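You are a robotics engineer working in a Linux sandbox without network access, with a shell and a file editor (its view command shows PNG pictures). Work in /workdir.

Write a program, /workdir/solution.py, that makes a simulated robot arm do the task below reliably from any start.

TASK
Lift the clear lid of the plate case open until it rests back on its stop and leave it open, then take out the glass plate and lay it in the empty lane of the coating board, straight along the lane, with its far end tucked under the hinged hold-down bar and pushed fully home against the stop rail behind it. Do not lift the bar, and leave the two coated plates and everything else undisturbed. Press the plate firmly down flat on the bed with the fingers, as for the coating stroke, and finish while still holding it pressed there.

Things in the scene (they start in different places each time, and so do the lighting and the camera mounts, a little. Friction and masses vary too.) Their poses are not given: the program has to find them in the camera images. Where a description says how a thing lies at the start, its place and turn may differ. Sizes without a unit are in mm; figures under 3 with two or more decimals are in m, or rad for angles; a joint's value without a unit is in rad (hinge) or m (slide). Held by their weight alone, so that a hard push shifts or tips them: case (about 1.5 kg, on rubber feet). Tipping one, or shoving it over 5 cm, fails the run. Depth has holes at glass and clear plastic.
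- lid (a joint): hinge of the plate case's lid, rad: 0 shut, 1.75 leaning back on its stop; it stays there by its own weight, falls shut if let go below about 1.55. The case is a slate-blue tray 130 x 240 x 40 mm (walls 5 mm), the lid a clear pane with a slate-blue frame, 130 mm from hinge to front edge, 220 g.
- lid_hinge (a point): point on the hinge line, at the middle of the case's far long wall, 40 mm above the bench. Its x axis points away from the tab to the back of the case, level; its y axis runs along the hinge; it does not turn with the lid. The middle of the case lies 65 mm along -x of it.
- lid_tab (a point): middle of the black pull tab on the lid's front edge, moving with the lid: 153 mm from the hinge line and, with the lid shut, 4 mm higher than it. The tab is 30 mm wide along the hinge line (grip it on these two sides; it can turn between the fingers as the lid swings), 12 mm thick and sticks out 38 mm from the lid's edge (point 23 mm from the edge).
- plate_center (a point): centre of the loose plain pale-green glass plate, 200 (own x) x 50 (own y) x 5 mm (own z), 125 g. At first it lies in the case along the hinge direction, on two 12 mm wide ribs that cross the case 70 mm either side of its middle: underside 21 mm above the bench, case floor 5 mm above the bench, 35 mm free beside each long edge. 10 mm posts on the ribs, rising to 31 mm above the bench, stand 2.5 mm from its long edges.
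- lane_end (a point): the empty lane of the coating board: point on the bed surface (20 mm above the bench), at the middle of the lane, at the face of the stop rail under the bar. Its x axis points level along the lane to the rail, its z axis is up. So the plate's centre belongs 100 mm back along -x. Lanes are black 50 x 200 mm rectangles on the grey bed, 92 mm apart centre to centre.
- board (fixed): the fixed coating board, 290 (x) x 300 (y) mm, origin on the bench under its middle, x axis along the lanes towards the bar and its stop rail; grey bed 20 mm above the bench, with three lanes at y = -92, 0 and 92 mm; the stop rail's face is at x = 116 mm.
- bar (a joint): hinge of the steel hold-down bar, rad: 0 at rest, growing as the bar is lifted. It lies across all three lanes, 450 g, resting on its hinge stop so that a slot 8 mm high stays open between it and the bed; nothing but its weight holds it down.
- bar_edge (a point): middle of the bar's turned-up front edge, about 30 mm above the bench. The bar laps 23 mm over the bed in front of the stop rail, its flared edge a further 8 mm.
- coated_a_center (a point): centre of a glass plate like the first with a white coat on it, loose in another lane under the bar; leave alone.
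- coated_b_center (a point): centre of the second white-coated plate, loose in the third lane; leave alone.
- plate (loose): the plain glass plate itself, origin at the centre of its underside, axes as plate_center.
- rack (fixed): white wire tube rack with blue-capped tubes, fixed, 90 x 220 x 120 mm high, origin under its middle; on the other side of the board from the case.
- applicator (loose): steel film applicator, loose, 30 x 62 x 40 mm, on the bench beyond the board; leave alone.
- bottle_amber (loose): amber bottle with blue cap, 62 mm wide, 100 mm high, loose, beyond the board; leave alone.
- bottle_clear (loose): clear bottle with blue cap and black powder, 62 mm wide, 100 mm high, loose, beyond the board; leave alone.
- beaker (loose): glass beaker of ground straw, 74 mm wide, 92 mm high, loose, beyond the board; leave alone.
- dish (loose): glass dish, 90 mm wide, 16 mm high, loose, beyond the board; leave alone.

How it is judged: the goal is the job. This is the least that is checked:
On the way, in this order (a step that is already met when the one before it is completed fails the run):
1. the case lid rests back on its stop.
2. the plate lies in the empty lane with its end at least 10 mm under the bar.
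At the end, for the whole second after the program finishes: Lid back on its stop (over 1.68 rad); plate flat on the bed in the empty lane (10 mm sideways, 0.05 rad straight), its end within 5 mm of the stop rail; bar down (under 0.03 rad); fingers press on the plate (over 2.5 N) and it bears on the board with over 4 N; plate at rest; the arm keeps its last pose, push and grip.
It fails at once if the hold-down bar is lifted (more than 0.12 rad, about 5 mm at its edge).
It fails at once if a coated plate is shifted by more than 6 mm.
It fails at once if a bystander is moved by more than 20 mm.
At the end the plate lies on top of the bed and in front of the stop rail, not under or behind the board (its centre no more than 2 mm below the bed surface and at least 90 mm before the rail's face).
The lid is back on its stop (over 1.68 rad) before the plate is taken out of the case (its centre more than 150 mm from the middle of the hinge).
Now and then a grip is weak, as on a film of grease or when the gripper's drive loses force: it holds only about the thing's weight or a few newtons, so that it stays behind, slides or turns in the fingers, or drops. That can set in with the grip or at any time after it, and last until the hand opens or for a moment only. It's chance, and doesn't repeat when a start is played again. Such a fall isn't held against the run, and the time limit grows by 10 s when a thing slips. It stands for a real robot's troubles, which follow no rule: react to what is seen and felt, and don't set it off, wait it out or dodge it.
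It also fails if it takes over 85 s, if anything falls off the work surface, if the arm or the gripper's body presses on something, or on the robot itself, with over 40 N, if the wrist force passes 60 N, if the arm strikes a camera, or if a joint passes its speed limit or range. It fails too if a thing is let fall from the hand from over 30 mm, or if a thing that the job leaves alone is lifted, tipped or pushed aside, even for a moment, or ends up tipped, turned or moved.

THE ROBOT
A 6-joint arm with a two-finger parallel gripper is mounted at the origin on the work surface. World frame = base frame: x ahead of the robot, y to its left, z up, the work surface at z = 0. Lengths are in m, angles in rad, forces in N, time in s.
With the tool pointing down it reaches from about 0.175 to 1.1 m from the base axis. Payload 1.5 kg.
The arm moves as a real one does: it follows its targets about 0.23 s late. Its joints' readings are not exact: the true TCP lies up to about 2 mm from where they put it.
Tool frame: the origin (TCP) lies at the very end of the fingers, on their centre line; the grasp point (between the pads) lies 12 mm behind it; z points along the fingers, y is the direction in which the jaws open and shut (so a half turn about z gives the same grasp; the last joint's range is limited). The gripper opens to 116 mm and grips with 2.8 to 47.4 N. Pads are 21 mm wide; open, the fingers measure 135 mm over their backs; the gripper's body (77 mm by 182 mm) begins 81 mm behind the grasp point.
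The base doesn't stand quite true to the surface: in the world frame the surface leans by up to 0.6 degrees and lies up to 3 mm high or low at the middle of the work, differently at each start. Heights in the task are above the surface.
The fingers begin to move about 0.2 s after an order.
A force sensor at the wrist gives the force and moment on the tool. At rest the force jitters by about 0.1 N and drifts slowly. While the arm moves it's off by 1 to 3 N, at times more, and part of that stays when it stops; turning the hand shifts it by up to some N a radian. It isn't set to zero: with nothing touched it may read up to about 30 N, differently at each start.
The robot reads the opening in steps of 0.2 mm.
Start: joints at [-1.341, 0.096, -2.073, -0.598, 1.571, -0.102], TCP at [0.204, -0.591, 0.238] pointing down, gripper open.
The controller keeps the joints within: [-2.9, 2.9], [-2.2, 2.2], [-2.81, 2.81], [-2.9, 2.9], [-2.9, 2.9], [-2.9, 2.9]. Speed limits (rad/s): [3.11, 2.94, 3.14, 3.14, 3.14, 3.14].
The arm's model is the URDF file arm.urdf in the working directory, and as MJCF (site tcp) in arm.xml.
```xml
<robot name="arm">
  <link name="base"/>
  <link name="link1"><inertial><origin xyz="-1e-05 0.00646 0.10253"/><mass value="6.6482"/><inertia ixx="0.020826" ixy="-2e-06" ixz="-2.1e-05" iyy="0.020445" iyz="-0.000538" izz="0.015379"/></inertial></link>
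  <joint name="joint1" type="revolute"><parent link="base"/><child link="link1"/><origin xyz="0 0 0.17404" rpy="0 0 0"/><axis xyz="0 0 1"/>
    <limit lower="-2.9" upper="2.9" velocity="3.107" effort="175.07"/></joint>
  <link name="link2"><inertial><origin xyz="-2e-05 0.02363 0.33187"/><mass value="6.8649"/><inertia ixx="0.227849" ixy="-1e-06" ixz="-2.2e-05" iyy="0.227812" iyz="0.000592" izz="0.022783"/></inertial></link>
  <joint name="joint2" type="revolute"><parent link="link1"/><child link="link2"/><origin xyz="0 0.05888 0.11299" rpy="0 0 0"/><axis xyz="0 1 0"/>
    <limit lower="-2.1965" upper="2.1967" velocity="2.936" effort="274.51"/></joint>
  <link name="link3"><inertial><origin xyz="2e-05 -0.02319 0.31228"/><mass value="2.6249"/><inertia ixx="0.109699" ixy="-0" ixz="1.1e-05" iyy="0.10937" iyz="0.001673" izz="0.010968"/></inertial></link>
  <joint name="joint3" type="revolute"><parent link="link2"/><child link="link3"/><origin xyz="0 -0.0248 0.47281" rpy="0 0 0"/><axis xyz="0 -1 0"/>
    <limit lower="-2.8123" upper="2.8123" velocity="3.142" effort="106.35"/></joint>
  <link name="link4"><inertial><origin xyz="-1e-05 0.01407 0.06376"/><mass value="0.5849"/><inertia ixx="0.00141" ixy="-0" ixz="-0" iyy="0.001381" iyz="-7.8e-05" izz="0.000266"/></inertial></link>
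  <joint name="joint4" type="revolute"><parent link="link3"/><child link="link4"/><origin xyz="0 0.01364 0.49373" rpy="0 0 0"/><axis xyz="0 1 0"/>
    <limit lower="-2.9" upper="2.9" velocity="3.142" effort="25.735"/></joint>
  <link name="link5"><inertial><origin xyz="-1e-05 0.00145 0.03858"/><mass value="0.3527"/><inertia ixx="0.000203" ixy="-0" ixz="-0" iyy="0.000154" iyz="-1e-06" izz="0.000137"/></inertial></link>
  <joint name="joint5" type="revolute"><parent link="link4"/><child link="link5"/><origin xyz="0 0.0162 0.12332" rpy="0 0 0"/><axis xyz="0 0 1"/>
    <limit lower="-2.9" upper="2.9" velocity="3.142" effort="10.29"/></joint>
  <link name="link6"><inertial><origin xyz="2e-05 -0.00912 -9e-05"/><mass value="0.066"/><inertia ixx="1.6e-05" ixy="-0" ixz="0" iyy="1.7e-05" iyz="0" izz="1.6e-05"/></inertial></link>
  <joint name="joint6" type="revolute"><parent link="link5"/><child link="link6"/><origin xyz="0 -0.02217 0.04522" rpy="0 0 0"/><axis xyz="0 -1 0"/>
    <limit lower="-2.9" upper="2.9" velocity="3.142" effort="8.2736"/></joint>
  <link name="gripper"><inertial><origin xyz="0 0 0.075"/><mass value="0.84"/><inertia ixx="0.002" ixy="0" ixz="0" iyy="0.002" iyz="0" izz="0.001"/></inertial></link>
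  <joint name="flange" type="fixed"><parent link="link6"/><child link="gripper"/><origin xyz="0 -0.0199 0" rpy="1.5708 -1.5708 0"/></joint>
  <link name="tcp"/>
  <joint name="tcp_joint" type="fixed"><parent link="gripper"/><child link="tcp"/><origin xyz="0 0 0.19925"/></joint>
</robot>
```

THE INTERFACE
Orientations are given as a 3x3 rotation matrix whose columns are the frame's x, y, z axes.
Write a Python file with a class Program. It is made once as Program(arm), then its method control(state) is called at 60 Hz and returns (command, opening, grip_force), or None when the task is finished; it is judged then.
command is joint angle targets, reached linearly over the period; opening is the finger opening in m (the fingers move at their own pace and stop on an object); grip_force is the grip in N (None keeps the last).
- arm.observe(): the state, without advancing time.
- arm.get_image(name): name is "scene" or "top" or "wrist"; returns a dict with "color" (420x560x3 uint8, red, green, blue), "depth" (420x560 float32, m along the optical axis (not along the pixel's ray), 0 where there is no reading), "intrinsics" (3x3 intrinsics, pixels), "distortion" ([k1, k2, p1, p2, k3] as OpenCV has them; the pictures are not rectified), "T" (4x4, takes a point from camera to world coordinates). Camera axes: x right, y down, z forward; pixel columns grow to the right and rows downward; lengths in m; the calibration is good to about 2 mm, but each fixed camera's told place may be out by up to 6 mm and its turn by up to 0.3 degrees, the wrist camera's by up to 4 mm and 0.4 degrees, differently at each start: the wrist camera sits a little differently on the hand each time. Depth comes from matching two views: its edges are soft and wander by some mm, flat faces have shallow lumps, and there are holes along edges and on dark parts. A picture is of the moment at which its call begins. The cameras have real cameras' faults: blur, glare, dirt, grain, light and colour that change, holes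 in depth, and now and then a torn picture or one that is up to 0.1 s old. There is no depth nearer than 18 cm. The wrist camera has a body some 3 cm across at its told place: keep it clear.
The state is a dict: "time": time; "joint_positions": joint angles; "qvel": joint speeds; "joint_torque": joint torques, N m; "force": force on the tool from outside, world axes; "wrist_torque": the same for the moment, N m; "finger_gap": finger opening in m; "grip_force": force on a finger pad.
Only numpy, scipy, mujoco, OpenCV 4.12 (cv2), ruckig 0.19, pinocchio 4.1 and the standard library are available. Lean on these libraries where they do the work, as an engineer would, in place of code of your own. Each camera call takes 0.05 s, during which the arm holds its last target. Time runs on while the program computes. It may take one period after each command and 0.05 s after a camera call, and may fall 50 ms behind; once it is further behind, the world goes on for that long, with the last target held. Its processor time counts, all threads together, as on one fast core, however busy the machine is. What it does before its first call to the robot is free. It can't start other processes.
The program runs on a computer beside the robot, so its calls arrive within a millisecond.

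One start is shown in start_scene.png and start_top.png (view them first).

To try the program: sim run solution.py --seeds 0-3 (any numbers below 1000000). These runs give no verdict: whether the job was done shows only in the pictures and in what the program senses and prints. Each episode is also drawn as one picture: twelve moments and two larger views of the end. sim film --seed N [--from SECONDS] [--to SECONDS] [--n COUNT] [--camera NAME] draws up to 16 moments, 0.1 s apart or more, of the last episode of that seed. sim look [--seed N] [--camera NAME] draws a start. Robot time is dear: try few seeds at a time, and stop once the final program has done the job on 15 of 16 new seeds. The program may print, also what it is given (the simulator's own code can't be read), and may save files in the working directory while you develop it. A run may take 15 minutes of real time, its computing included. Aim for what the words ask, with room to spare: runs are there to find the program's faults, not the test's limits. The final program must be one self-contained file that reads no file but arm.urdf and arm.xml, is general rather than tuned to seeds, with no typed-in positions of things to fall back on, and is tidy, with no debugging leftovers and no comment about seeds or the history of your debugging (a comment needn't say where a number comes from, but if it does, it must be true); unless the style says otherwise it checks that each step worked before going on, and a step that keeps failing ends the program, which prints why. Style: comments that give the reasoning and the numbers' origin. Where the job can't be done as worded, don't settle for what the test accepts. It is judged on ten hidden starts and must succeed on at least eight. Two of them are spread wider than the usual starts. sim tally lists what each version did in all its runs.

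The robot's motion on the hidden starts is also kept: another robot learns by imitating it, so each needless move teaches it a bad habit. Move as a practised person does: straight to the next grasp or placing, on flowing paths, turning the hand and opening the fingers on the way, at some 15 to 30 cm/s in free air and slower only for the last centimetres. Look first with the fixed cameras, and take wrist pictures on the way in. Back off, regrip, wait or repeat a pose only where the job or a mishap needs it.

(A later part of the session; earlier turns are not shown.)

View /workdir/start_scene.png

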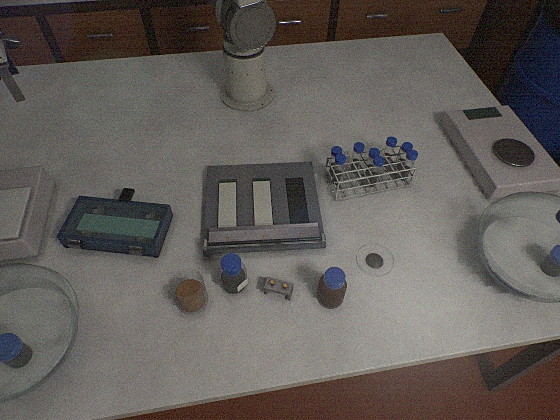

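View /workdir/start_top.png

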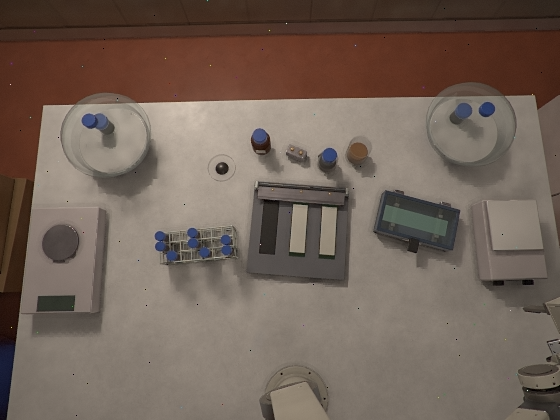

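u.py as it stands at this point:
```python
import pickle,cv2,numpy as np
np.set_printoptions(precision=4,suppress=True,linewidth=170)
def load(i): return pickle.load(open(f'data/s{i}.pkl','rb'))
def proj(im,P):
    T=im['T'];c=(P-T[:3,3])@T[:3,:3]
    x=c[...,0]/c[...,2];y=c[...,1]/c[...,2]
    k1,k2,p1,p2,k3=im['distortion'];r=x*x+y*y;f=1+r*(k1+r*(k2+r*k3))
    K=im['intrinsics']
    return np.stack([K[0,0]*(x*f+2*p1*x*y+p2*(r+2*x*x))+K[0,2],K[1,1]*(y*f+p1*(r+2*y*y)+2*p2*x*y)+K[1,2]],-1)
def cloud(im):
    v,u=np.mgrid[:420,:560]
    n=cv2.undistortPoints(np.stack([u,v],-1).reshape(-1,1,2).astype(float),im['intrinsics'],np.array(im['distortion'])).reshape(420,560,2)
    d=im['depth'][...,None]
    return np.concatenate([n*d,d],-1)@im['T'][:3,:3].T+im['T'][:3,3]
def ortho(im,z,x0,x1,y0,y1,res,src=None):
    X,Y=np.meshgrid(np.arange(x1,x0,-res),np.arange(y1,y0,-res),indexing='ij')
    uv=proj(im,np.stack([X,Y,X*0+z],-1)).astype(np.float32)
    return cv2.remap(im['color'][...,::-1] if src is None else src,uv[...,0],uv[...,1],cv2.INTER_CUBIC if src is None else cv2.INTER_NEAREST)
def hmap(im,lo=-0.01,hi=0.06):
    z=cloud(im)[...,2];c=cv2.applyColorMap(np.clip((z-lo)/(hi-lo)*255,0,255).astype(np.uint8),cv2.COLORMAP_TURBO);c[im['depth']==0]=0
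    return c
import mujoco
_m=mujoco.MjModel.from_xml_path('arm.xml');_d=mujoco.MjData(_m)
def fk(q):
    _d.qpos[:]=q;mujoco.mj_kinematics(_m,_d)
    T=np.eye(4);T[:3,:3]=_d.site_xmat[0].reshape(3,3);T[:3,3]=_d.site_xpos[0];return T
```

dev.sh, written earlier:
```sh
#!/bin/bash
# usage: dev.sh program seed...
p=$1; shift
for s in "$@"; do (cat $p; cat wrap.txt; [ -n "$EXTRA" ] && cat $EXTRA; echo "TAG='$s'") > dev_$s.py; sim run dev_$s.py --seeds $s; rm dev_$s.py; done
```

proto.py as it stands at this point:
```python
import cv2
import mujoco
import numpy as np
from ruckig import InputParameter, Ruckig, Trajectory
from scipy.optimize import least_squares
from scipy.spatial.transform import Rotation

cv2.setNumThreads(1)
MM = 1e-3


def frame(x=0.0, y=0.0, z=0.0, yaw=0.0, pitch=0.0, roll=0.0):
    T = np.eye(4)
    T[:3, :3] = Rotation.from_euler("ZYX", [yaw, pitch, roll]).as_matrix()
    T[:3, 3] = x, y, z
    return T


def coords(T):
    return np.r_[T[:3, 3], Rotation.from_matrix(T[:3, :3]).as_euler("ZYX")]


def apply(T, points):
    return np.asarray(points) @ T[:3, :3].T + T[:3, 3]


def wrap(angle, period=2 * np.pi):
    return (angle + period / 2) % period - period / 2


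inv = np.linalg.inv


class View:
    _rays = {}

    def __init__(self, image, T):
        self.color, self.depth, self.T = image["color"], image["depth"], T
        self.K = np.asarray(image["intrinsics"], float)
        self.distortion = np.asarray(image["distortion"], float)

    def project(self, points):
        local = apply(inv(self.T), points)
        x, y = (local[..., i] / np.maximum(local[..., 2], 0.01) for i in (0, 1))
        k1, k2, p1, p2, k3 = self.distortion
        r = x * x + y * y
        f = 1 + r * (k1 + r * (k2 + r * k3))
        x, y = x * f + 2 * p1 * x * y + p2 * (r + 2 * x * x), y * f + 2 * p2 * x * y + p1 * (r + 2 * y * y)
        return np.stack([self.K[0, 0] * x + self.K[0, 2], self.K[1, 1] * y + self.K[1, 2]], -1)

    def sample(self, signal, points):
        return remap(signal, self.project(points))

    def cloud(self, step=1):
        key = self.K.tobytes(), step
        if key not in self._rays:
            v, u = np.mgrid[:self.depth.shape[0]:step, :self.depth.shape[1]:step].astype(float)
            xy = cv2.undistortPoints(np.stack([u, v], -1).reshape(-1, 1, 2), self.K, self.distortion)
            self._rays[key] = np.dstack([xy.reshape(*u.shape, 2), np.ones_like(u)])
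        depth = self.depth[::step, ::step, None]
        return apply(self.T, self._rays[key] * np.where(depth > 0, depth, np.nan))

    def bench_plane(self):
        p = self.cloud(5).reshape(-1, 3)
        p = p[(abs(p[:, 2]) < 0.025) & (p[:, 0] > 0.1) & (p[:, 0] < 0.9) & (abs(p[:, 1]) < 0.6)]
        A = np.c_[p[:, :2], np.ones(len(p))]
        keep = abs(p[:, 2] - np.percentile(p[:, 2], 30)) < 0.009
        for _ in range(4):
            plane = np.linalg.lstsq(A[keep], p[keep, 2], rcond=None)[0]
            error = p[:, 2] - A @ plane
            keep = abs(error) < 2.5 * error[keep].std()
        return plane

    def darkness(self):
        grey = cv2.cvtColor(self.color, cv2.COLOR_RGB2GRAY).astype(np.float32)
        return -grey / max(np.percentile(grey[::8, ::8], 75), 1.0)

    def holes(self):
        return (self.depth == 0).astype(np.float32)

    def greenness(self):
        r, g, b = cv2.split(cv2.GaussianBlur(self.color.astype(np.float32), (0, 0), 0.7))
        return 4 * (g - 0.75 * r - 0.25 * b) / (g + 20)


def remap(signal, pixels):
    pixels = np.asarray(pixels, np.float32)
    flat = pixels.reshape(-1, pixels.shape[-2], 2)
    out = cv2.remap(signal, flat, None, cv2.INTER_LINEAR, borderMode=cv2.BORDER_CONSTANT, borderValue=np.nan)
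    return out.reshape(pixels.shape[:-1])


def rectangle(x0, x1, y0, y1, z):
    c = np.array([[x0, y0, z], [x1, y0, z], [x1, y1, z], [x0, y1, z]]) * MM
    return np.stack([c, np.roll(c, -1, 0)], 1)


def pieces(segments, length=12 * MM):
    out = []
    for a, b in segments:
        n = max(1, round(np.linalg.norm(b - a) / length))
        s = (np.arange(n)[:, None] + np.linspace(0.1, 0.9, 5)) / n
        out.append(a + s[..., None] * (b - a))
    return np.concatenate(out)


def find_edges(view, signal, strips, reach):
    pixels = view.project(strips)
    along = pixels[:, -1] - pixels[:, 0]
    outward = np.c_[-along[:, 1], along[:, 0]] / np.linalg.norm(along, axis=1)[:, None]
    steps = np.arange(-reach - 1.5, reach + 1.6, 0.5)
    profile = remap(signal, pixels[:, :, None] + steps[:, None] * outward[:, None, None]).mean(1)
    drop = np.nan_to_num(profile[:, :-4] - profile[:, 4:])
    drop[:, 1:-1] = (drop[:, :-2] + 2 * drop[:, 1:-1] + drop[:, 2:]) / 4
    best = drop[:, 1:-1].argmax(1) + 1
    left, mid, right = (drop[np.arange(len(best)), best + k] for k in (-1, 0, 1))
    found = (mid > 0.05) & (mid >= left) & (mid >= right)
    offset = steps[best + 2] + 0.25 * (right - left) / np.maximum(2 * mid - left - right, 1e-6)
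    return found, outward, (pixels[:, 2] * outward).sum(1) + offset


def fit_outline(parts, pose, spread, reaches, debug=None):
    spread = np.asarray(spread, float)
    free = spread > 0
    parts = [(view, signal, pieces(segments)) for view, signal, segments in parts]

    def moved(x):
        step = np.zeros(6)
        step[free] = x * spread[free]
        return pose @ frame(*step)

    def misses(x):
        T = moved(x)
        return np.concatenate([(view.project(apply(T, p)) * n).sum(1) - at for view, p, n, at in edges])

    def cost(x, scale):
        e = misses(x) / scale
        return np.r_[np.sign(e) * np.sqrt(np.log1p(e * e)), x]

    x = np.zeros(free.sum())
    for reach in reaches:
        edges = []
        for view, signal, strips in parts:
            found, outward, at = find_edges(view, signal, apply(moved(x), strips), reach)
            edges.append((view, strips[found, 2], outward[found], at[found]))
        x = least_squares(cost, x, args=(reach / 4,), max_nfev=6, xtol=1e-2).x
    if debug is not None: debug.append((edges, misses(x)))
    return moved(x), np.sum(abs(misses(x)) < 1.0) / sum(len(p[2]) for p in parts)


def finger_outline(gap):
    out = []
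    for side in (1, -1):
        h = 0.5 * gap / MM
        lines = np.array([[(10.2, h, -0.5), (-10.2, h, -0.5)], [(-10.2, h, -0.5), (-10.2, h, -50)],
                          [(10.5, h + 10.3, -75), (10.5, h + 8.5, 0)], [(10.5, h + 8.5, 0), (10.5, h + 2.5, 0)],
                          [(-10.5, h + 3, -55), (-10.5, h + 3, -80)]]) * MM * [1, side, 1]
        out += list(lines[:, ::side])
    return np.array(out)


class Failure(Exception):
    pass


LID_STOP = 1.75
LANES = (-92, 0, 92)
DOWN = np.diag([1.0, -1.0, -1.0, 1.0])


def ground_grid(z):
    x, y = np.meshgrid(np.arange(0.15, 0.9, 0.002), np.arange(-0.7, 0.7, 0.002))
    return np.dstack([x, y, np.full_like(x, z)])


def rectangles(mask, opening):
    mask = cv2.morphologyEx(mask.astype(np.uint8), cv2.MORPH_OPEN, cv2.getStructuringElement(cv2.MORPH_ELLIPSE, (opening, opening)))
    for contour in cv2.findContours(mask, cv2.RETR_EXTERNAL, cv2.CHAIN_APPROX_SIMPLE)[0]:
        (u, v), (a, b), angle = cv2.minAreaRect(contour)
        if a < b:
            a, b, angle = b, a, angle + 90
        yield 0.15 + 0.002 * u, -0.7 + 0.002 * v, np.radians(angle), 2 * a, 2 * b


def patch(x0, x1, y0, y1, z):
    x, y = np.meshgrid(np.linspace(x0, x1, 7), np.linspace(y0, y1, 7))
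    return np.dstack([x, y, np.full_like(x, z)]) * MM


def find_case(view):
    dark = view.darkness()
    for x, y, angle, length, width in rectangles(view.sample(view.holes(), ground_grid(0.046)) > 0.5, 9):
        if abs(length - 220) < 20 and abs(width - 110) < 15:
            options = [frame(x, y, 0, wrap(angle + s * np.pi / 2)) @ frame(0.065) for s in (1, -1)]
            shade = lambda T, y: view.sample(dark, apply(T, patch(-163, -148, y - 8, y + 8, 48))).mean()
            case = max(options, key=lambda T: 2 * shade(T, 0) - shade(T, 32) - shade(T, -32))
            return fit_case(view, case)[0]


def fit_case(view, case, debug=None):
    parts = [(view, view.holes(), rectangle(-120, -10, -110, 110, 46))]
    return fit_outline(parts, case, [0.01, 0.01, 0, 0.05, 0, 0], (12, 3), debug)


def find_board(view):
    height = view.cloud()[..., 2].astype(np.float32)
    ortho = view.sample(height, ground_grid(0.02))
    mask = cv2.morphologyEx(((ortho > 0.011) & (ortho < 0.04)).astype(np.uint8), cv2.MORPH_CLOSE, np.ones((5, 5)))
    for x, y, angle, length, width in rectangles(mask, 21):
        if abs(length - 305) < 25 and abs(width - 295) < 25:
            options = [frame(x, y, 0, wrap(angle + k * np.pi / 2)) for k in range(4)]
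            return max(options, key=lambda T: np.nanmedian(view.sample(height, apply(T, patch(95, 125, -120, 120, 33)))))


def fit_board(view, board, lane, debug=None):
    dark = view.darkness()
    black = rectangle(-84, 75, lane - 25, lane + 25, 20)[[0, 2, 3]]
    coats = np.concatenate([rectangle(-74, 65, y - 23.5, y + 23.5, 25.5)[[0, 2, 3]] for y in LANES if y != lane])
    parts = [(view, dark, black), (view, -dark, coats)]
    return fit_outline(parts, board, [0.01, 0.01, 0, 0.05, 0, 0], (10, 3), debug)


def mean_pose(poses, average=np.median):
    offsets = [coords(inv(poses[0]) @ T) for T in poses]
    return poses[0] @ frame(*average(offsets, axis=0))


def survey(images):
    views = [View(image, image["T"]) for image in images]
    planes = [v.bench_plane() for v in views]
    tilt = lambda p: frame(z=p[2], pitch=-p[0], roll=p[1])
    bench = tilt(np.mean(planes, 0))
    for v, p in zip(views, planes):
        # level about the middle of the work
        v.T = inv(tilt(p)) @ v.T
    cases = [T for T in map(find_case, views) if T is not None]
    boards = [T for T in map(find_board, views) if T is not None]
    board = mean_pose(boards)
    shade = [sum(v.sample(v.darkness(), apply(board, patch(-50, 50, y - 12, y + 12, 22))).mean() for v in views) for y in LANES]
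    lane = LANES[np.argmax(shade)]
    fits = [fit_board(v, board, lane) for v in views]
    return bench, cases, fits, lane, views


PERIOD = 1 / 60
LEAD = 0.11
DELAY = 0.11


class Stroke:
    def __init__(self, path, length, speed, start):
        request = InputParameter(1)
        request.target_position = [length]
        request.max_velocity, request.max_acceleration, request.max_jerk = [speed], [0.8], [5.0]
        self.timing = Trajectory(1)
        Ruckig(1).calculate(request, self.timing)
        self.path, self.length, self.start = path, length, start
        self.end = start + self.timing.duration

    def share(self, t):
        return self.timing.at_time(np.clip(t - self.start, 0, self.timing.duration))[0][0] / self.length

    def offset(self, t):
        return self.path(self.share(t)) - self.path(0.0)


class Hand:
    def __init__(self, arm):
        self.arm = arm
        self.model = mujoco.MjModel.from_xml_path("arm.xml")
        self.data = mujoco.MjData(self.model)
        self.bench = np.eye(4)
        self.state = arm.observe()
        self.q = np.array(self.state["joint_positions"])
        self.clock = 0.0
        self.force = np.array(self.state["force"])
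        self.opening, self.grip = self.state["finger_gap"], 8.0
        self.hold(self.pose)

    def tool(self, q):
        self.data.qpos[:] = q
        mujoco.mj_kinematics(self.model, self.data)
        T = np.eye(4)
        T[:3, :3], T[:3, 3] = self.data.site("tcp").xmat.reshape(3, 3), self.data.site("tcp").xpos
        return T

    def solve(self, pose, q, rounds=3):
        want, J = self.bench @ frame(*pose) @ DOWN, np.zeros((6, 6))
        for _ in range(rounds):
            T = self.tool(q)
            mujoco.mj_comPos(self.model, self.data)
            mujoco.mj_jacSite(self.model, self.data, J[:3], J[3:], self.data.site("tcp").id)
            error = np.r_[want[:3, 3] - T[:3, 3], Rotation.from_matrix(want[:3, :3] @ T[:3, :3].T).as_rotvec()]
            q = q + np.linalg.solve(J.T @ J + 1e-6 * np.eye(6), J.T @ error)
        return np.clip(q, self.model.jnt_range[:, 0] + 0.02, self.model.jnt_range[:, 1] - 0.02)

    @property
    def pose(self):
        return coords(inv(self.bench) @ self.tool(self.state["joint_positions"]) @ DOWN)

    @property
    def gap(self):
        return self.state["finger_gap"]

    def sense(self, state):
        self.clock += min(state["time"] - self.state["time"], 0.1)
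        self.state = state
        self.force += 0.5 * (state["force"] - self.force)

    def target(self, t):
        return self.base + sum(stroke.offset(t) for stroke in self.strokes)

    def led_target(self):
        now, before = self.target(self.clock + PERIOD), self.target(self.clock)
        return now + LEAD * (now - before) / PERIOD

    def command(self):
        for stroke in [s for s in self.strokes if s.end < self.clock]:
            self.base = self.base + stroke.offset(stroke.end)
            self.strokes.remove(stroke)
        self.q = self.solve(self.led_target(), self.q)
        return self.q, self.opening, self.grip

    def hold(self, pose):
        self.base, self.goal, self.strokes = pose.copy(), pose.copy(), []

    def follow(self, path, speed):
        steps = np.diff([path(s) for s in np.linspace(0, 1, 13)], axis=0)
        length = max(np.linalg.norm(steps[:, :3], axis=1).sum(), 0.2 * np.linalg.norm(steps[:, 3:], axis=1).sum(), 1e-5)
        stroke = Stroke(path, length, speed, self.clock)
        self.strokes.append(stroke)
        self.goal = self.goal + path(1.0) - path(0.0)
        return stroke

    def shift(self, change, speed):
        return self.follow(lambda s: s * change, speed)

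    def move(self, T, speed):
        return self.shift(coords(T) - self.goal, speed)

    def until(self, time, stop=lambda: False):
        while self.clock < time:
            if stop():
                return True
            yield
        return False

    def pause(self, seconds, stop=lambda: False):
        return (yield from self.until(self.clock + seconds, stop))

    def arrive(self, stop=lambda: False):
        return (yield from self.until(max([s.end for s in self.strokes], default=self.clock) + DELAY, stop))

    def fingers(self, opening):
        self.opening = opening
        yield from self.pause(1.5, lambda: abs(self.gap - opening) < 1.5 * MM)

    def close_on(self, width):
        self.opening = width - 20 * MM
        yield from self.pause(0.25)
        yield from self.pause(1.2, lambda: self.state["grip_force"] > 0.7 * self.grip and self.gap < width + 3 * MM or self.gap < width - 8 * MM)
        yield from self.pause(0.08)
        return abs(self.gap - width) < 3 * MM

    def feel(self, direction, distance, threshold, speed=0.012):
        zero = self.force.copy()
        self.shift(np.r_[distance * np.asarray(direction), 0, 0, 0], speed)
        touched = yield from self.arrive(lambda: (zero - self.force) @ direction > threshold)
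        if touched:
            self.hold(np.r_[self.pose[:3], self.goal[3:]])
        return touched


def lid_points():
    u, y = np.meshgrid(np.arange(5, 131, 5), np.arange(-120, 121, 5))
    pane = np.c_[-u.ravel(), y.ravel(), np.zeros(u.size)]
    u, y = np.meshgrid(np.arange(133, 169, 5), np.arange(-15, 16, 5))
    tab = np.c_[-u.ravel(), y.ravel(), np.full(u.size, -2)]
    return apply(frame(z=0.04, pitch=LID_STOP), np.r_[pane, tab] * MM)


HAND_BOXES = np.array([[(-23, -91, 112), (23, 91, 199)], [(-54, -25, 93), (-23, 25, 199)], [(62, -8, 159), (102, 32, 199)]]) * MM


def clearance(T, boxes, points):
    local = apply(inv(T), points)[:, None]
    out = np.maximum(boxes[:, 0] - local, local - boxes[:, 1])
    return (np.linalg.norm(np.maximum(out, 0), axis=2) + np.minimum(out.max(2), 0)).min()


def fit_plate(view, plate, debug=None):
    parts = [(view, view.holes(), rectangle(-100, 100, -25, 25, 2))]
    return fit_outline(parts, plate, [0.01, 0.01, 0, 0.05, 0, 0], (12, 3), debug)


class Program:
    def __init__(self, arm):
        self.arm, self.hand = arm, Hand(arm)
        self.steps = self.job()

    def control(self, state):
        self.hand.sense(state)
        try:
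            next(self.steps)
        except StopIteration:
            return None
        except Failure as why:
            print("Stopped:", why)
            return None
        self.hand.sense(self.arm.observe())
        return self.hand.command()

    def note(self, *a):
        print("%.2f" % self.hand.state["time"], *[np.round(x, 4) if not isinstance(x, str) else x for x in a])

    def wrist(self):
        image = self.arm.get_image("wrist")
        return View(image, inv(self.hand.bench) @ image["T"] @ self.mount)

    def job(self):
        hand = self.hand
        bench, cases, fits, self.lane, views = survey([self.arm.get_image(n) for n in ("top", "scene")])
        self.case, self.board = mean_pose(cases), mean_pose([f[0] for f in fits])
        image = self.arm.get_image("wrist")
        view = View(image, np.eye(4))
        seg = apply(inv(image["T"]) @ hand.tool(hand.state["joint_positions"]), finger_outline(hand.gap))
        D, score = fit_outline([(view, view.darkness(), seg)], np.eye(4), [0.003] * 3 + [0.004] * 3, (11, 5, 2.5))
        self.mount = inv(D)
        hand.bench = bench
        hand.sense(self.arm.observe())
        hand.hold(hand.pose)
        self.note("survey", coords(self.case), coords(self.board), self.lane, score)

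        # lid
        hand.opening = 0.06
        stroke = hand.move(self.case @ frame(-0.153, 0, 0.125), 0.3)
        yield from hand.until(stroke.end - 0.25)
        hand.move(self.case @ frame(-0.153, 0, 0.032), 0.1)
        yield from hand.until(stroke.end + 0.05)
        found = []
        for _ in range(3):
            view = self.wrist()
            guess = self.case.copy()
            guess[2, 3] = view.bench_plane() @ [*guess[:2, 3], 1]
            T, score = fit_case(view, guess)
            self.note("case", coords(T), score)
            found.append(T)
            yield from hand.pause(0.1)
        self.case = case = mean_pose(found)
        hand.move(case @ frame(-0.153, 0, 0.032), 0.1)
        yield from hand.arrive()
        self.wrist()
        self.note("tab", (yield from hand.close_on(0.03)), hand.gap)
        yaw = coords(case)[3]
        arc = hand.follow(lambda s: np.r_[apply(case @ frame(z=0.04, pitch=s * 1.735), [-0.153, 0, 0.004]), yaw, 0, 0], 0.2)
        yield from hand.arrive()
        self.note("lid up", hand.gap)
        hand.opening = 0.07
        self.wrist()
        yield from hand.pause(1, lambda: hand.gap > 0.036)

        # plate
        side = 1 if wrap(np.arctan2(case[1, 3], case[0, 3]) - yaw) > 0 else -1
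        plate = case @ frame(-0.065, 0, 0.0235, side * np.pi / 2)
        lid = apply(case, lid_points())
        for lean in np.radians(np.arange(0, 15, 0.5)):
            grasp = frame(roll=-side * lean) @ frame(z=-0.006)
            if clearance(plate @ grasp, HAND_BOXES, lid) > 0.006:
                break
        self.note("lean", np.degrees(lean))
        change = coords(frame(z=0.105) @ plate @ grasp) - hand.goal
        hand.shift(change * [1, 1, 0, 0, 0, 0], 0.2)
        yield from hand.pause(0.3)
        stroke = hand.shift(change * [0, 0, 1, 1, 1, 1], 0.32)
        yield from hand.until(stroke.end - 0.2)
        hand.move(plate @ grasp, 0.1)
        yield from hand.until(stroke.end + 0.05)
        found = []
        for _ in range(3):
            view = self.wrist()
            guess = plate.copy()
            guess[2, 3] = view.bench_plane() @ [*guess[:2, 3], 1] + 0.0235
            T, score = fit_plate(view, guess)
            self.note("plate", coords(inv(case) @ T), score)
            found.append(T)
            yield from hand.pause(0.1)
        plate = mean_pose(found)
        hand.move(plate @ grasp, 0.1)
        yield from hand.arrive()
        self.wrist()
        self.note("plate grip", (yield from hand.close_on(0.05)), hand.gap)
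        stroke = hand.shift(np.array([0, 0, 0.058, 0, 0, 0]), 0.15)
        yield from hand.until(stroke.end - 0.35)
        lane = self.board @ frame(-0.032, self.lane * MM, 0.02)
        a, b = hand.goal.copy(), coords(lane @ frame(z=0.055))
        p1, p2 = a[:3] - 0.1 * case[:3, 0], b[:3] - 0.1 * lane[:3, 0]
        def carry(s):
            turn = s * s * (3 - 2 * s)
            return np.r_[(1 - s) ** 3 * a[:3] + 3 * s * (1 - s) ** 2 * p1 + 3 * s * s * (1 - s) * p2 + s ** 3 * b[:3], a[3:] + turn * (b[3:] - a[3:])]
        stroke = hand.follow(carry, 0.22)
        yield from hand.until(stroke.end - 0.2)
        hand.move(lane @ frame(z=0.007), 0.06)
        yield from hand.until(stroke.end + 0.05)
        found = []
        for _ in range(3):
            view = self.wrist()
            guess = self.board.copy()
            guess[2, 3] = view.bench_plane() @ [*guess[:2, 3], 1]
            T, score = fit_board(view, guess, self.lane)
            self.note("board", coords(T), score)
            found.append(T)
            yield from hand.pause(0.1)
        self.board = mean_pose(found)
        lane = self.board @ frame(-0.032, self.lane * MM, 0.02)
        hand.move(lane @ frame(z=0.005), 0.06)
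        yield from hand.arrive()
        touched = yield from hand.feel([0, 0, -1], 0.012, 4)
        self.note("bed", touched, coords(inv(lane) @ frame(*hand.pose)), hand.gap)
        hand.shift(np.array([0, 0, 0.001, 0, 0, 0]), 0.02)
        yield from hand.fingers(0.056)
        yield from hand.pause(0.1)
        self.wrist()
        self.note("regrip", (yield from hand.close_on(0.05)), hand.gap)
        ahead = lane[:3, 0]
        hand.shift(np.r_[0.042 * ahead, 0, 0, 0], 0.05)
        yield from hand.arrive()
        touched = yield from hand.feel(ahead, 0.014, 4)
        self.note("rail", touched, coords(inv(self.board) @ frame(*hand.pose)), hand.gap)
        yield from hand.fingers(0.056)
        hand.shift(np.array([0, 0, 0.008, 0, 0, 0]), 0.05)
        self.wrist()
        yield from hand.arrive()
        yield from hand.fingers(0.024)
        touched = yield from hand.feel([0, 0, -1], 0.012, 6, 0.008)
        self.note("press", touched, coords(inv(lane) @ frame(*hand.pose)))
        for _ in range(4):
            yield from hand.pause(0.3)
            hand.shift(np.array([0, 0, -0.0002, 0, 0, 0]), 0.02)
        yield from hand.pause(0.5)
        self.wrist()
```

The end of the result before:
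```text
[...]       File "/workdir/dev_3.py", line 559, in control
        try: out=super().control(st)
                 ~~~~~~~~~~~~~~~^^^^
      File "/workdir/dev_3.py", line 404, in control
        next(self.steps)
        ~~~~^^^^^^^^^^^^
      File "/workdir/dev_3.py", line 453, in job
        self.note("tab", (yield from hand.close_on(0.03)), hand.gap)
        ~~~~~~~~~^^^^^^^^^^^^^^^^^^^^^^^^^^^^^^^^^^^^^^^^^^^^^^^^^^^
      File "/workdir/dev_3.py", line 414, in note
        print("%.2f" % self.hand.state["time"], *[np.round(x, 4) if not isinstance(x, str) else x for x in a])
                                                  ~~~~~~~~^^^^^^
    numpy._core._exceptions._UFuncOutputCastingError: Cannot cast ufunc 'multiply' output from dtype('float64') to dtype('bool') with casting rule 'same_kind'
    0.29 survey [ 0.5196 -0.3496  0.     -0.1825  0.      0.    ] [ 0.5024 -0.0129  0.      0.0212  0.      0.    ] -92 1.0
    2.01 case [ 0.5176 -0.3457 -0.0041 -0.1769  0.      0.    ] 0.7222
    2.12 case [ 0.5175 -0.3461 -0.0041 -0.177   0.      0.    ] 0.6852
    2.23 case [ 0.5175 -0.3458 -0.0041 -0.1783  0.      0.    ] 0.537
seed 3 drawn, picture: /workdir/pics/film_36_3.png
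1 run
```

```bash
cd /workdir; sed -i 's/np.round(x, 4) if not isinstance(x, str)/np.round(x, 4) if not isinstance(x, (str, bool, np.bool_))/' proto.py; ./dev.sh proto.py 3
```

```text
seed 3: stopped at 14.67 s: the force at the wrist passed 60 N (14.67 s, 0.21 s of it while the program computed)
  peaks (forces smoothed over 0.04 s; joint_speed as a share of its limit): {'wrist_N': 64.28, 'joint_speed': 0.5}
  printed:
    0.36 survey [ 0.5196 -0.3496  0.     -0.1825  0.      0.    ] [ 0.5024 -0.0129  0.      0.0212  0.      0.    ] -92 1.0
    2.08 case [ 0.5176 -0.3457 -0.0041 -0.1769  0.      0.    ] 0.7222
    2.19 case [ 0.5175 -0.346  -0.0041 -0.1769  0.      0.    ] 0.6852
    2.29 case [ 0.5175 -0.3457 -0.0041 -0.1781  0.      0.    ] 0.5185
    3.73 tab True 0.03
    5.58 lid up 0.03
    5.91 lean 7.5
    7.81 plate [-0.0652  0.0075  0.0243 -1.5749  0.      0.    ] 1.0
    7.91 plate [-0.0652  0.0074  0.0242 -1.575   0.      0.    ] 1.0
    8.01 plate [-0.0652  0.0074  0.0242 -1.5767  0.      0.    ] 1.0
    9.54 plate grip True 0.0497
    12.06 board [ 0.5002 -0.0098 -0.0022  0.0291  0.      0.    ] 0.6512
    12.16 board [ 0.5002 -0.0097 -0.0023  0.0289  0.      0.    ] 0.6512
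    12.26 board [ 0.5001 -0.0097 -0.0024  0.0291  0.      0.    ] 0.6512
    13.56 bed True [ 0.0007 -0.0003  0.      0.0005 -0.0015 -0.0005] 0.0497
    14.36 regrip True 0.0504
seed 3 drawn, picture: /workdir/pics/film_37_3.png
1 run
```

View /workdir/pics/film_37_3.png

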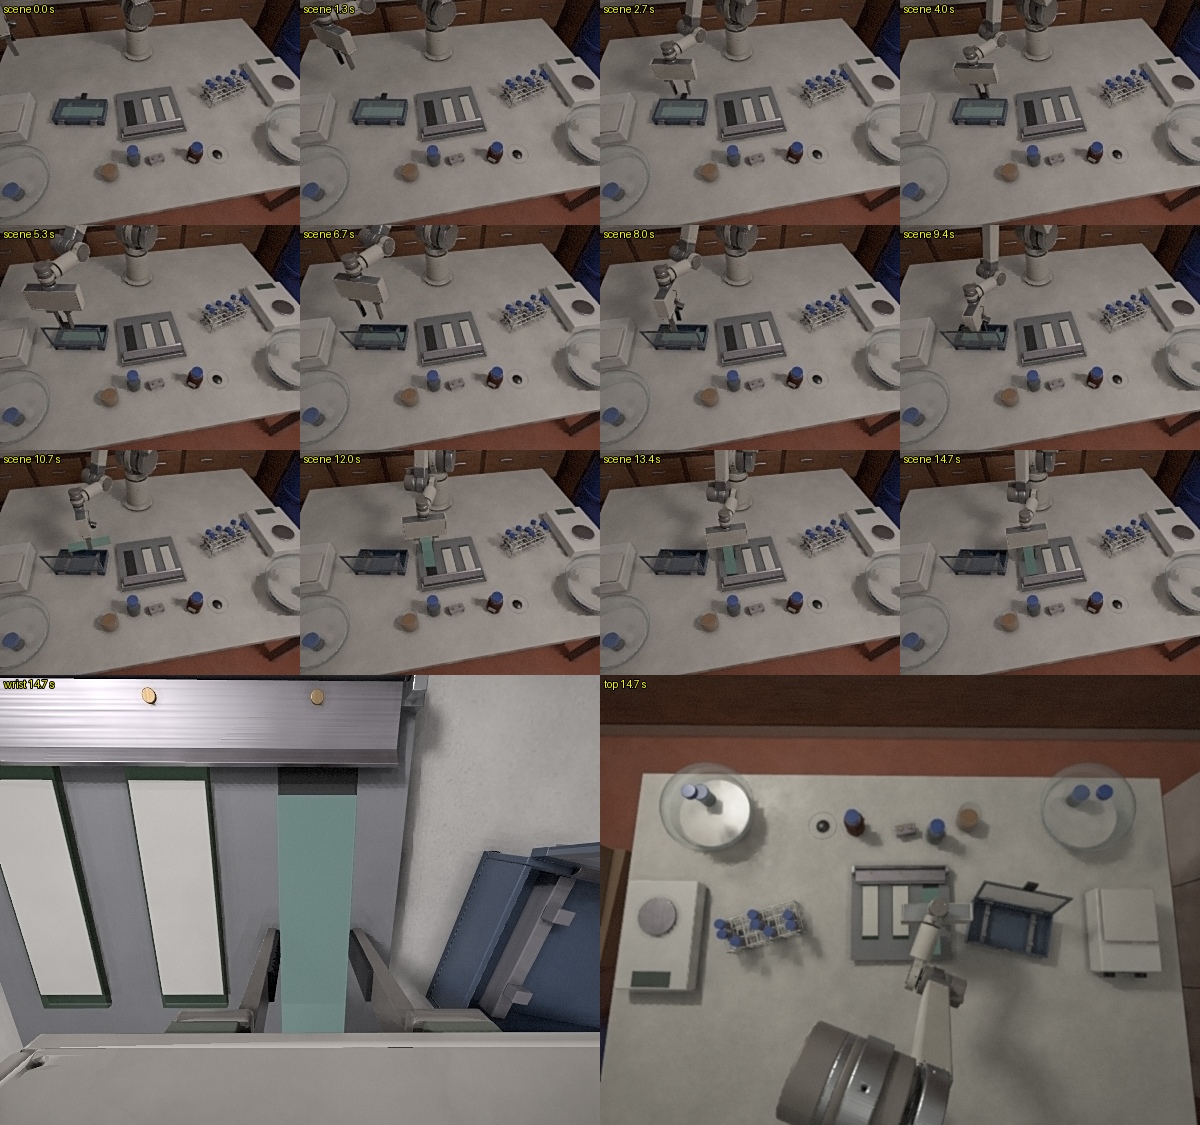

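```bash
cd /workdir; cat > lg.py <<'E'
from u import *
import sys
log,ims,keep=pickle.load(open(f'data/r{sys.argv[1]}.pkl','rb'));L=np.array(log)
a,b,n=float(sys.argv[2]),float(sys.argv[3]),int(sys.argv[4]);f0=L[0,13:19]
print('t  pose(mm)  target-pose(mm)  F  M  gap grip open')
for r in L[(L[:,0]>=a)&(L[:,0]<=b)][::n]:
    print('%5.2f | %6.1f %6.1f %6.1f | %5.1f %5.1f %5.1f | %5.1f %5.1f %5.1f | %5.2f %5.2f %5.2f | %5.1f %4.1f %3.0f'%(r[0],*r[1:4]*1000,*(r[7:10]-r[1:4])*1000,*(r[13:19]-f0),r[19]*1000,r[20],r[21]*1000))
E
python3 lg.py 3 3 10.3 8; python3 lg.py 3 12.7 15 2
```

```text
t  pose(mm)  target-pose(mm)  F  M  gap grip open
 3.01 |  365.6 -318.1   26.9 |   1.3  -0.7   1.0 |  -1.5   0.0  -0.7 |  0.03  0.02 -0.04 |  60.0  0.0  60
 3.19 |  366.4 -318.3   27.4 |   0.6  -0.5   0.5 |  -1.3   0.2  -0.4 |  0.03  0.00 -0.03 |  60.0  0.0  10
 3.33 |  366.5 -318.3   27.4 |   0.5  -0.5   0.5 |  -1.4   0.2  -0.4 |  0.01  0.02 -0.03 |  58.5  0.0  10
 3.46 |  366.5 -318.3   27.4 |   0.4  -0.5   0.5 |  -1.5   0.0  -0.4 |  0.01  0.02 -0.03 |  43.7  0.0  10
 3.59 |  366.5 -318.4   27.5 |   0.5  -0.4   0.4 |  -2.4  -0.5  -1.4 | -0.06  0.23 -0.17 |  30.0  8.0  10
t  pose(mm)  target-pose(mm)  F  M  gap grip open
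```

```bash
cd /workdir; cat > wrap.txt <<'E'


# ---- development wrapper: logs everything
import pickle as _pk
_Base = Program
class _Arm:
    def __init__(s, arm, put): s.arm=arm; s.put=put
    def observe(s): return s.arm.observe()
    def get_image(s, n):
        st=s.arm.observe(); im=s.arm.get_image(n); s.put('im',(n,st,im)); return im
class Program(_Base):
    def __init__(s, arm):
        s._f=open('/workdir/data/r%s.pkl'%TAG,'wb'); s._n=0
        super().__init__(_Arm(arm,s._put))
    def _put(s,k,v): _pk.dump((k,v),s._f); s._f.flush()
    def control(s, st):
        out=super().control(st)
        h=s.hand
        s._put('log',np.r_[h.state['time'],h.pose,h.target(h.clock),st['force'],st['wrist_torque'],st['finger_gap'],st['grip_force'],h.opening,st['qvel'],st['joint_positions']])
        s._n+=1
        if s._n%20==0:
            keep={k:v for k,v in vars(s).items() if isinstance(v,(np.ndarray,int,float))}
            keep['bench']=h.bench; s._put('keep',keep)
        return out
E
cat >> u.py <<'E'
def run(tag):
    o={'im':[],'log':[],'keep':[]}
    with open(f'data/r{tag}.pkl','rb') as f:
        while True:
            try: k,v=pickle.load(f)
            except Exception: break
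            o[k].append(v)
    return np.array(o['log']),o['im'],o['keep'][-1]
E
sed -i 's/^log,ims,keep=.*/L,ims,keep=run(sys.argv[1])/' lg.py; ./dev.sh proto.py 3 | head -3;  python3 lg.py 3 3 10.3 8; python3 lg.py 3 12.7 15 2
```

```text
seed 3: stopped at 14.56 s: the force at the wrist passed 60 N (14.56 s, 0.09 s of it while the program computed)
  peaks (forces smoothed over 0.04 s; joint_speed as a share of its limit): {'wrist_N': 62.84, 'joint_speed': 0.5}
  printed:
t  pose(mm)  target-pose(mm)  F  M  gap grip open
 3.04 |  366.0 -318.4   27.2 |   0.9  -0.5   0.7 |  -1.3   0.2  -0.0 |  0.01  0.00 -0.02 |  60.0  0.0  10
 3.17 |  366.3 -318.4   27.3 |   0.6  -0.6   0.6 |  -1.4   0.4  -0.2 |  0.02  0.02 -0.03 |  60.0  0.0  10
 3.31 |  366.4 -318.3   27.3 |   0.5  -0.6   0.6 |  -1.4   0.2  -0.2 |  0.02  0.01 -0.04 |  55.6  0.0  10
 3.44 |  366.4 -318.3   27.3 |   0.5  -0.6   0.6 |  -1.5  -0.1  -0.2 |  0.02  0.02 -0.03 |  39.4  0.0  10
 3.58 |  366.4 -318.5   27.4 |   0.5  -0.5   0.5 |  -2.5  -0.8  -1.5 | -0.17  0.21 -0.16 |  30.0  8.0  10
 3.71 |  366.4 -318.5   27.4 |   0.6  -0.5   1.3 |  -2.4  -0.8  -1.6 | -0.22  0.19 -0.17 |  30.0  8.0  10
 3.84 |  366.4 -318.5   28.4 |   1.1  -0.6   9.7 |  -3.0   0.8  -2.7 |  0.14  0.38 -0.06 |  30.0  8.0  10
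 3.98 |  366.8 -318.3   39.2 |   4.3  -1.4  20.8 |   0.4  -4.4  -2.6 | -0.76 -0.30 -0.10 |  30.0  8.0  10
 4.11 |  370.2 -318.4   60.7 |   9.3  -2.8  24.5 |  -3.2  -3.4  -2.2 | -0.63  0.49 -0.13 |  30.0  8.0  10
 4.24 |  379.0 -320.2   85.5 |  13.0  -3.3  23.1 |  -4.2  -1.6  -1.7 | -0.31  0.76 -0.12 |  30.0  8.0  10
 4.38 |  392.1 -322.7  108.6 |  16.3  -3.7  20.9 |  -5.2  -1.7  -0.4 | -0.26  0.87 -0.12 |  30.0  8.0  10
 4.51 |  408.9 -326.0  129.1 |  19.2  -3.9  17.9 |  -5.0  -0.9  -0.5 | -0.27  0.80 -0.11 |  30.0  8.0  10
 4.64 |  429.0 -329.8  146.6 |  21.5  -4.1  14.3 |  -4.6  -1.7  -1.2 | -0.45  0.58 -0.10 |  30.0  8.0  10
 4.78 |  451.7 -333.7  162.6 |  23.1  -4.6   8.1 |  -0.7  -2.5  -7.4 | -0.46 -0.16 -0.07 |  30.0  8.0  10
 4.91 |  476.3 -338.3  172.9 |  24.3  -4.6   3.0 |  -2.7  -1.0  -3.9 | -0.35  0.27 -0.04 |  30.0  8.0  10
 5.04 |  502.2 -343.2  178.4 |  23.6  -4.2  -1.7 |  -2.5  -2.1  -2.5 | -0.39  0.33 -0.05 |  30.0  8.0  10
 5.17 |  526.6 -347.8  179.3 |  15.4  -2.5  -4.4 |  -2.3  -3.5  -1.8 | -0.47  0.31 -0.05 |  30.0  8.0  10
 5.31 |  542.0 -350.7  177.7 |   4.0  -0.3  -3.5 |  -0.9  -2.3   2.0 | -0.31  0.12 -0.04 |  30.0  8.0  10
 5.44 |  546.4 -351.5  176.8 |  -0.4   0.5  -2.6 |  -1.0  -1.8   5.8 | -0.27 -0.01 -0.03 |  30.0  8.0  10
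 5.62 |  546.6 -351.6  176.8 |  -0.6   0.5  -2.6 |  -1.0  -1.9   5.4 | -0.29 -0.01 -0.00 |  30.0  8.0  70
 5.76 |  546.1 -351.1  176.1 |  -0.1   0.1  -1.9 |  -1.3  -0.0   0.3 | -0.00  0.03 -0.03 |  32.8  0.0  70
 5.89 |  545.7 -350.7  174.8 |  -0.5  -0.1  -0.6 |  -1.6   0.5  -0.4 |  0.02  0.02 -0.03 |  48.4  0.0  70
 6.03 |  545.6 -350.7  174.6 |  -9.7   1.5  -0.4 |  -1.1  -0.2   0.2 | -0.02 -0.02 -0.03 |  65.5  0.0  70
 6.16 |  536.1 -346.5  172.5 | -21.9   1.2   1.7 |  -0.7  -0.6  -0.6 |  0.01 -0.04 -0.03 |  69.8  0.0  70
 6.29 |  512.1 -341.9  172.0 | -24.1   1.2   1.0 |  -1.7   0.9  -0.3 |  0.03  0.01 -0.03 |  69.9  0.0  70
 6.42 |  485.9 -338.0  171.3 | -20.4   1.4  -1.8 |  -1.0   0.1  -0.8 |  0.02  0.02 -0.02 |  69.9  0.0  70
 6.56 |  465.2 -334.3  167.8 |  -9.8  -0.5  -4.2 |  -1.8   0.6   0.1 |  0.02  0.07 -0.02 |  69.9  0.0  70
 6.69 |  456.3 -332.7  162.2 |  -2.0  -2.0  -6.2 |  -1.3   1.4  -0.8 |  0.01  0.06 -0.01 |  69.9  0.0  70
 6.83 |  456.0 -333.3  158.1 |  -1.7  -1.3  -9.6 |  -0.9   0.1  -0.5 | -0.02  0.03 -0.02 |  69.9  0.0  70
 6.96 |  456.1 -333.5  150.6 |  -1.8  -1.1  -9.6 |  -0.3   0.9  -0.1 |  0.00  0.03 -0.02 |  69.9  0.0  70
 7.09 |  456.0 -333.5  142.8 |  -1.7  -1.1  -9.4 |   0.9   0.1   0.1 | -0.02  0.05 -0.01 |  69.9  0.0  70
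 7.22 |  456.0 -333.6  135.2 |  -1.7  -1.0  -8.8 |   0.8  -0.2  -0.4 | -0.01  0.07 -0.00 |  69.9  0.0  70
 7.36 |  455.7 -333.4  127.9 |  -1.3  -1.3  -6.5 |  -0.0  -0.6  -0.4 | -0.00  0.09 -0.01 |  69.9  0.0  70
 7.49 |  455.3 -333.1  122.8 |  -1.0  -1.5  -4.0 |   0.9  -0.6   0.1 |  0.03  0.07 -0.00 |  69.9  0.0  70
 7.62 |  455.1 -333.5  120.2 |  -0.8  -1.1  -6.8 |   0.4  -0.5  -0.2 |  0.02  0.11  0.01 |  69.9  0.0  70
 7.86 |  455.6 -334.3  104.6 |  -1.3  -0.3 -13.7 |  -0.1  -1.4   0.3 |  0.01  0.10 -0.00 |  69.9  0.0  70
 8.04 |  454.8 -333.7   85.0 |  -0.5  -0.8 -12.4 |   0.2  -0.7   0.0 |  0.02  0.10 -0.01 |  69.9  0.0  70
 8.18 |  454.8 -333.8   71.1 |   0.2   2.9 -11.4 |   0.7  -1.2  -0.3 |  0.02  0.08  0.00 |  69.9  0.0  70
 8.31 |  453.6 -332.4   57.6 |   2.0   5.0 -10.9 |  -0.1  -0.9   0.4 | -0.00  0.12 -0.00 |  69.9  0.0  70
 8.44 |  453.9 -329.5   44.4 |   1.7   2.1 -11.1 |   0.6  -0.7   0.4 |  0.01  0.09 -0.00 |  69.9  0.0  70
 8.57 |  453.5 -327.1   30.3 |   2.2  -0.3  -9.8 |   1.1  -0.8   0.0 |  0.02  0.09 -0.01 |  69.9  0.0  70
 8.71 |  451.9 -324.6   16.7 |   3.7  -2.8  -2.3 |   0.3  -0.3  -0.8 |  0.04  0.13 -0.00 |  69.9  0.0  70
 8.84 |  452.8 -324.9   12.1 |   2.9  -2.4   2.1 |  -0.1  -0.5  -0.5 |  0.02  0.11 -0.01 |  69.9  0.0  70
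 9.03 |  455.1 -326.8   13.6 |   0.5  -0.5   0.6 |   0.5  -0.6  -0.2 |  0.01  0.09 -0.00 |  69.9  0.0  30
 9.16 |  455.3 -327.0   13.8 |   0.3  -0.3   0.4 |   0.3  -0.6  -0.2 |  0.02  0.11  0.00 |  69.4  0.0  30
 9.29 |  455.4 -327.1   13.8 |   0.2  -0.3   0.4 |   0.1  -0.7  -0.1 |  0.02  0.11 -0.01 |  55.7  0.0  30
 9.43 |  455.5 -327.2   13.9 |   0.2  -0.2   0.3 |  -0.2  -0.4  -0.2 |  0.05  0.11 -0.00 |  49.7  8.0  30
 9.56 |  455.5 -327.2   13.9 |   0.2  -0.2   2.3 |  -0.0  -0.7  -0.2 |  0.05  0.12  0.00 |  49.7  8.0  30
 9.69 |  456.0 -327.7   16.6 |  -0.4   0.4  11.9 |   0.2  -1.0  -1.7 |  0.02  0.15 -0.01 |  49.7  8.0  30
 9.82 |  457.5 -329.0   31.2 |  -1.9   1.7  16.9 |   0.3  -0.9  -1.8 |  0.03  0.15  0.00 |  49.7  8.0  30
 9.96 |  460.1 -331.4   53.5 |  -6.1   4.3  12.0 |   0.4  -1.4  -1.7 | -0.00  0.12 -0.01 |  49.7  8.0  30
10.09 |  459.4 -330.6   71.2 | -15.5   6.4   0.7 |   1.3  -0.6  -0.7 |  0.02  0.06 -0.00 |  49.7  8.0  30
10.22 |  446.9 -324.6   75.4 | -20.4   9.8  -3.2 |   1.2  -1.2  -0.7 |  0.01  0.10  0.00 |  49.7  8.0  30
t  pose(mm)  target-pose(mm)  F  M  gap grip open
12.71 |  471.6 -102.8   24.1 |  -0.8   0.3  -1.5 |  -1.7   0.5  -2.0 |  0.03  0.03 -0.03 |  49.7  8.0  30
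12.74 |  471.5 -102.8   23.2 |  -0.6   0.2  -0.5 |  -1.8   0.2  -2.0 |  0.02  0.03 -0.04 |  49.7  8.0  30
12.78 |  471.5 -102.8   22.7 |  -0.6   0.2  -0.0 |  -1.7   0.1  -1.8 |  0.02  0.03 -0.04 |  49.7  8.0  30
12.81 |  471.6 -102.8   22.6 |  -0.8   0.2   0.0 |  -1.9   0.2  -1.4 |  0.02  0.03 -0.03 |  49.7  8.0  30
12.84 |  471.8 -102.9   22.8 |  -1.0   0.3  -0.1 |  -1.8   0.3  -1.1 |  0.01  0.01 -0.03 |  49.7  8.0  30
12.88 |  472.0 -103.0   22.9 |  -1.1   0.4  -0.3 |  -1.9   0.3  -1.4 |  0.03  0.03 -0.03 |  49.7  8.0  30
12.91 |  472.0 -103.0   23.0 |  -1.2   0.4  -0.7 |  -1.7   0.4  -1.5 |  0.02  0.03 -0.03 |  49.7  8.0  30
12.94 |  472.1 -103.0   23.0 |  -1.3   0.4  -1.2 |  -1.5   0.3  -1.5 |  0.03  0.03 -0.03 |  49.7  8.0  30
12.97 |  472.2 -103.1   23.1 |  -1.4   0.5  -1.7 |  -1.6   0.3  -1.7 |  0.03  0.04 -0.04 |  49.7  8.0  30
13.01 |  472.5 -103.1   23.3 |  -1.6   0.5  -2.2 |  -1.8   0.2  -1.4 |  0.03  0.03 -0.03 |  49.7  8.0  30
13.04 |  472.6 -103.2   23.3 |  -1.8   0.6  -2.6 |  -1.8   0.2  -1.3 |  0.03  0.02 -0.03 |  49.7  8.0  30
13.07 |  472.7 -103.2   23.1 |  -1.9   0.6  -2.9 |  -1.8  -0.1  -1.5 |  0.02  0.02 -0.03 |  49.7  8.0  30
13.11 |  472.7 -103.2   22.8 |  -1.8   0.6  -2.9 |  -1.8  -0.0  -1.5 |  0.02  0.03 -0.03 |  49.7  8.0  30
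13.14 |  472.6 -103.2   22.3 |  -1.7   0.6  -2.8 |  -1.8   0.2  -1.5 |  0.02  0.02 -0.04 |  49.7  8.0  30
13.18 |  472.4 -103.1   21.7 |  -1.6   0.5  -2.7 |  -1.5   0.2  -1.5 |  0.02  0.02 -0.03 |  49.7  8.0  30
13.21 |  472.3 -103.1   21.2 |  -1.5   0.5  -2.5 |  -1.9   0.4  -1.4 |  0.02  0.03 -0.03 |  49.7  8.0  30
13.24 |  472.2 -103.0   20.6 |  -1.3   0.4  -2.3 |  -2.0  -0.1  -1.6 |  0.02  0.02 -0.03 |  49.7  8.0  30
13.28 |  472.0 -103.0   20.0 |  -1.2   0.4  -2.2 |  -2.1  -0.5  -1.5 |  0.02  0.02 -0.04 |  49.7  8.0  30
13.31 |  471.9 -102.9   19.5 |  -1.1   0.4  -2.0 |  -2.0   0.2  -1.4 |  0.02  0.02 -0.04 |  49.7  8.0  30
13.34 |  471.8 -102.9   19.0 |  -1.0   0.3  -1.9 |  -1.9   0.1  -1.2 |  0.02  0.03 -0.04 |  49.7  8.0  30
13.38 |  471.7 -102.9   18.5 |  -0.9   0.3  -1.8 |  -1.2  -0.0  -1.2 |  0.03  0.02 -0.04 |  49.7  8.0  30
13.41 |  471.6 -102.8   18.0 |  -0.8   0.3  -1.8 |  -1.6  -0.2  -1.5 |  0.02  0.01 -0.03 |  49.7  8.0  30
13.44 |  471.6 -102.8   17.8 |   0.0   0.0   0.0 | -11.5   1.8  19.6 |  0.99  2.26  0.21 |  49.7 17.9  56
13.47 |  471.7 -102.9   17.7 |  -0.1   0.0   0.1 | -23.0   4.3  38.0 |  1.86  4.65  0.34 |  49.7 27.0  56
13.51 |  471.7 -102.9   17.7 |  -0.1   0.0   0.3 | -19.8   3.2  36.7 |  1.67  3.98  0.36 |  49.7 26.3  56
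13.54 |  471.7 -102.9   17.7 |  -0.0   0.0   0.6 | -15.1   1.9  29.3 |  1.29  2.93  0.34 |  49.7 22.7  56
13.57 |  471.7 -102.9   17.7 |  -0.0   0.0   0.9 | -15.3   2.0  29.5 |  1.31  2.98  0.34 |  49.7 22.7  56
13.61 |  471.7 -102.9   17.7 |  -0.0   0.0   1.0 | -15.1   2.0  29.4 |  1.31  2.97  0.33 |  49.7 22.8  56
13.64 |  471.7 -102.9   17.7 |  -0.0   0.0   1.0 | -14.9   2.0  29.6 |  1.31  2.96  0.34 |  49.7 22.8  56
13.68 |  471.7 -103.5   17.8 |  -0.0   0.7   0.9 |  -9.2  -5.7  24.5 | -0.44  1.64  0.17 |  51.2 12.2  56
13.71 |  471.6 -104.6   18.0 |   0.0   1.7   0.7 |   1.0 -14.3  16.5 | -2.48 -0.59 -0.16 |  53.5  8.5  56
13.74 |  471.6 -104.8   18.0 |   0.1   1.9   0.7 |  -0.6 -14.0  17.2 | -2.43 -0.24 -0.09 |  54.6  8.6  56
13.78 |  471.6 -104.9   18.1 |   0.1   2.0   0.7 |  -0.6 -14.2  17.7 | -2.51 -0.27 -0.11 |  55.3  9.0  56
13.81 |  471.6 -104.9   18.1 |   0.1   2.1   0.7 |  -0.8 -14.5  17.9 | -2.56 -0.26 -0.11 |  55.6  9.1  56
13.89 |  471.6 -105.0   18.1 |   0.1   2.1   0.7 |  -0.5 -14.6  17.9 | -2.59 -0.27 -0.11 |  55.7  9.1  30
13.93 |  471.6 -105.0   18.1 |   0.1   2.1   0.7 |  -0.3 -14.6  17.8 | -2.63 -0.29 -0.11 |  55.7  9.1  30
13.96 |  471.6 -105.0   18.1 |   0.1   2.1   0.7 |  -0.3 -14.6  18.0 | -2.63 -0.30 -0.12 |  55.7  9.1  30
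13.99 |  471.6 -105.0   18.1 |   0.1   2.1   0.7 |  -0.3 -14.9  18.1 | -2.64 -0.30 -0.11 |  55.7  9.1  30
14.03 |  471.6 -105.0   18.1 |   0.1   2.1   0.7 |  -0.4 -15.0  18.0 | -2.65 -0.31 -0.11 |  55.7  9.1  30
14.06 |  471.6 -105.0   18.1 |   0.1   2.1   0.7 |  -0.4 -14.8  18.0 | -2.64 -0.32 -0.11 |  55.7  9.1  30
14.09 |  471.6 -105.0   18.1 |   0.1   2.1   0.7 |  -0.4 -14.7  17.9 | -2.64 -0.32 -0.10 |  55.7  9.1  30
14.12 |  471.6 -104.4   18.0 |   0.1   1.5   0.8 |  -5.0  -3.8  22.0 | -0.22  0.62  0.03 |  54.4 11.3  30
14.16 |  471.6 -103.0   17.8 |   0.0   0.2   1.0 | -17.7   7.4  32.0 |  2.56  3.37  0.46 |  51.5 16.2  30
14.19 |  471.6 -102.6   17.7 |   0.0  -0.3   1.0 | -19.8   7.4  37.2 |  2.47  4.00  0.51 |  50.7 18.9  30
14.22 |  471.6 -102.4   17.7 |   0.0  -0.4   1.0 | -15.7   8.6  29.7 |  2.52  3.16  0.44 |  50.2 15.2  30
14.26 |  471.6 -102.3   17.7 |   0.1  -0.6   1.0 | -14.4   8.1  27.3 |  2.34  2.80  0.38 |  50.0 14.0  30
14.29 |  471.6 -102.3   17.7 |   0.1  -0.6   1.0 | -13.9   6.7  26.6 |  2.08  2.76  0.34 |  50.0 14.9  30
14.32 |  471.6 -102.2   17.7 |   0.5  -0.6   1.0 | -14.3   6.3  26.6 |  2.02  2.80  0.34 |  49.9 15.5  30
14.36 |  471.6 -102.2   17.7 |   1.4  -0.6   1.0 | -14.3   6.1  26.7 |  1.98  2.78  0.33 |  49.9 15.6  30
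14.39 |  471.6 -102.2   17.7 |   2.6  -0.5   1.0 | -14.5   5.4  26.7 |  1.87  2.82  0.33 |  49.9 16.3  30
14.43 |  471.6 -102.2   17.7 |   4.2  -0.5   1.0 | -14.2   3.4  27.5 |  1.51  2.80  0.32 |  49.9 18.3  30
14.46 |  471.6 -102.2   17.7 |   5.9  -0.5   1.0 | -13.7   0.6  29.1 |  1.03  2.64  0.30 |  49.9 21.3  30
14.49 |  471.7 -102.1   17.7 |   7.5  -0.5   1.0 | -19.0   0.5  34.4 |  1.15  3.78  0.45 |  49.9 24.5  30
14.53 |  471.8 -102.1   17.7 |   9.0  -0.4   1.0 | -31.2   1.1  50.2 |  1.73  6.41  0.78 |  49.9 30.6  30
```

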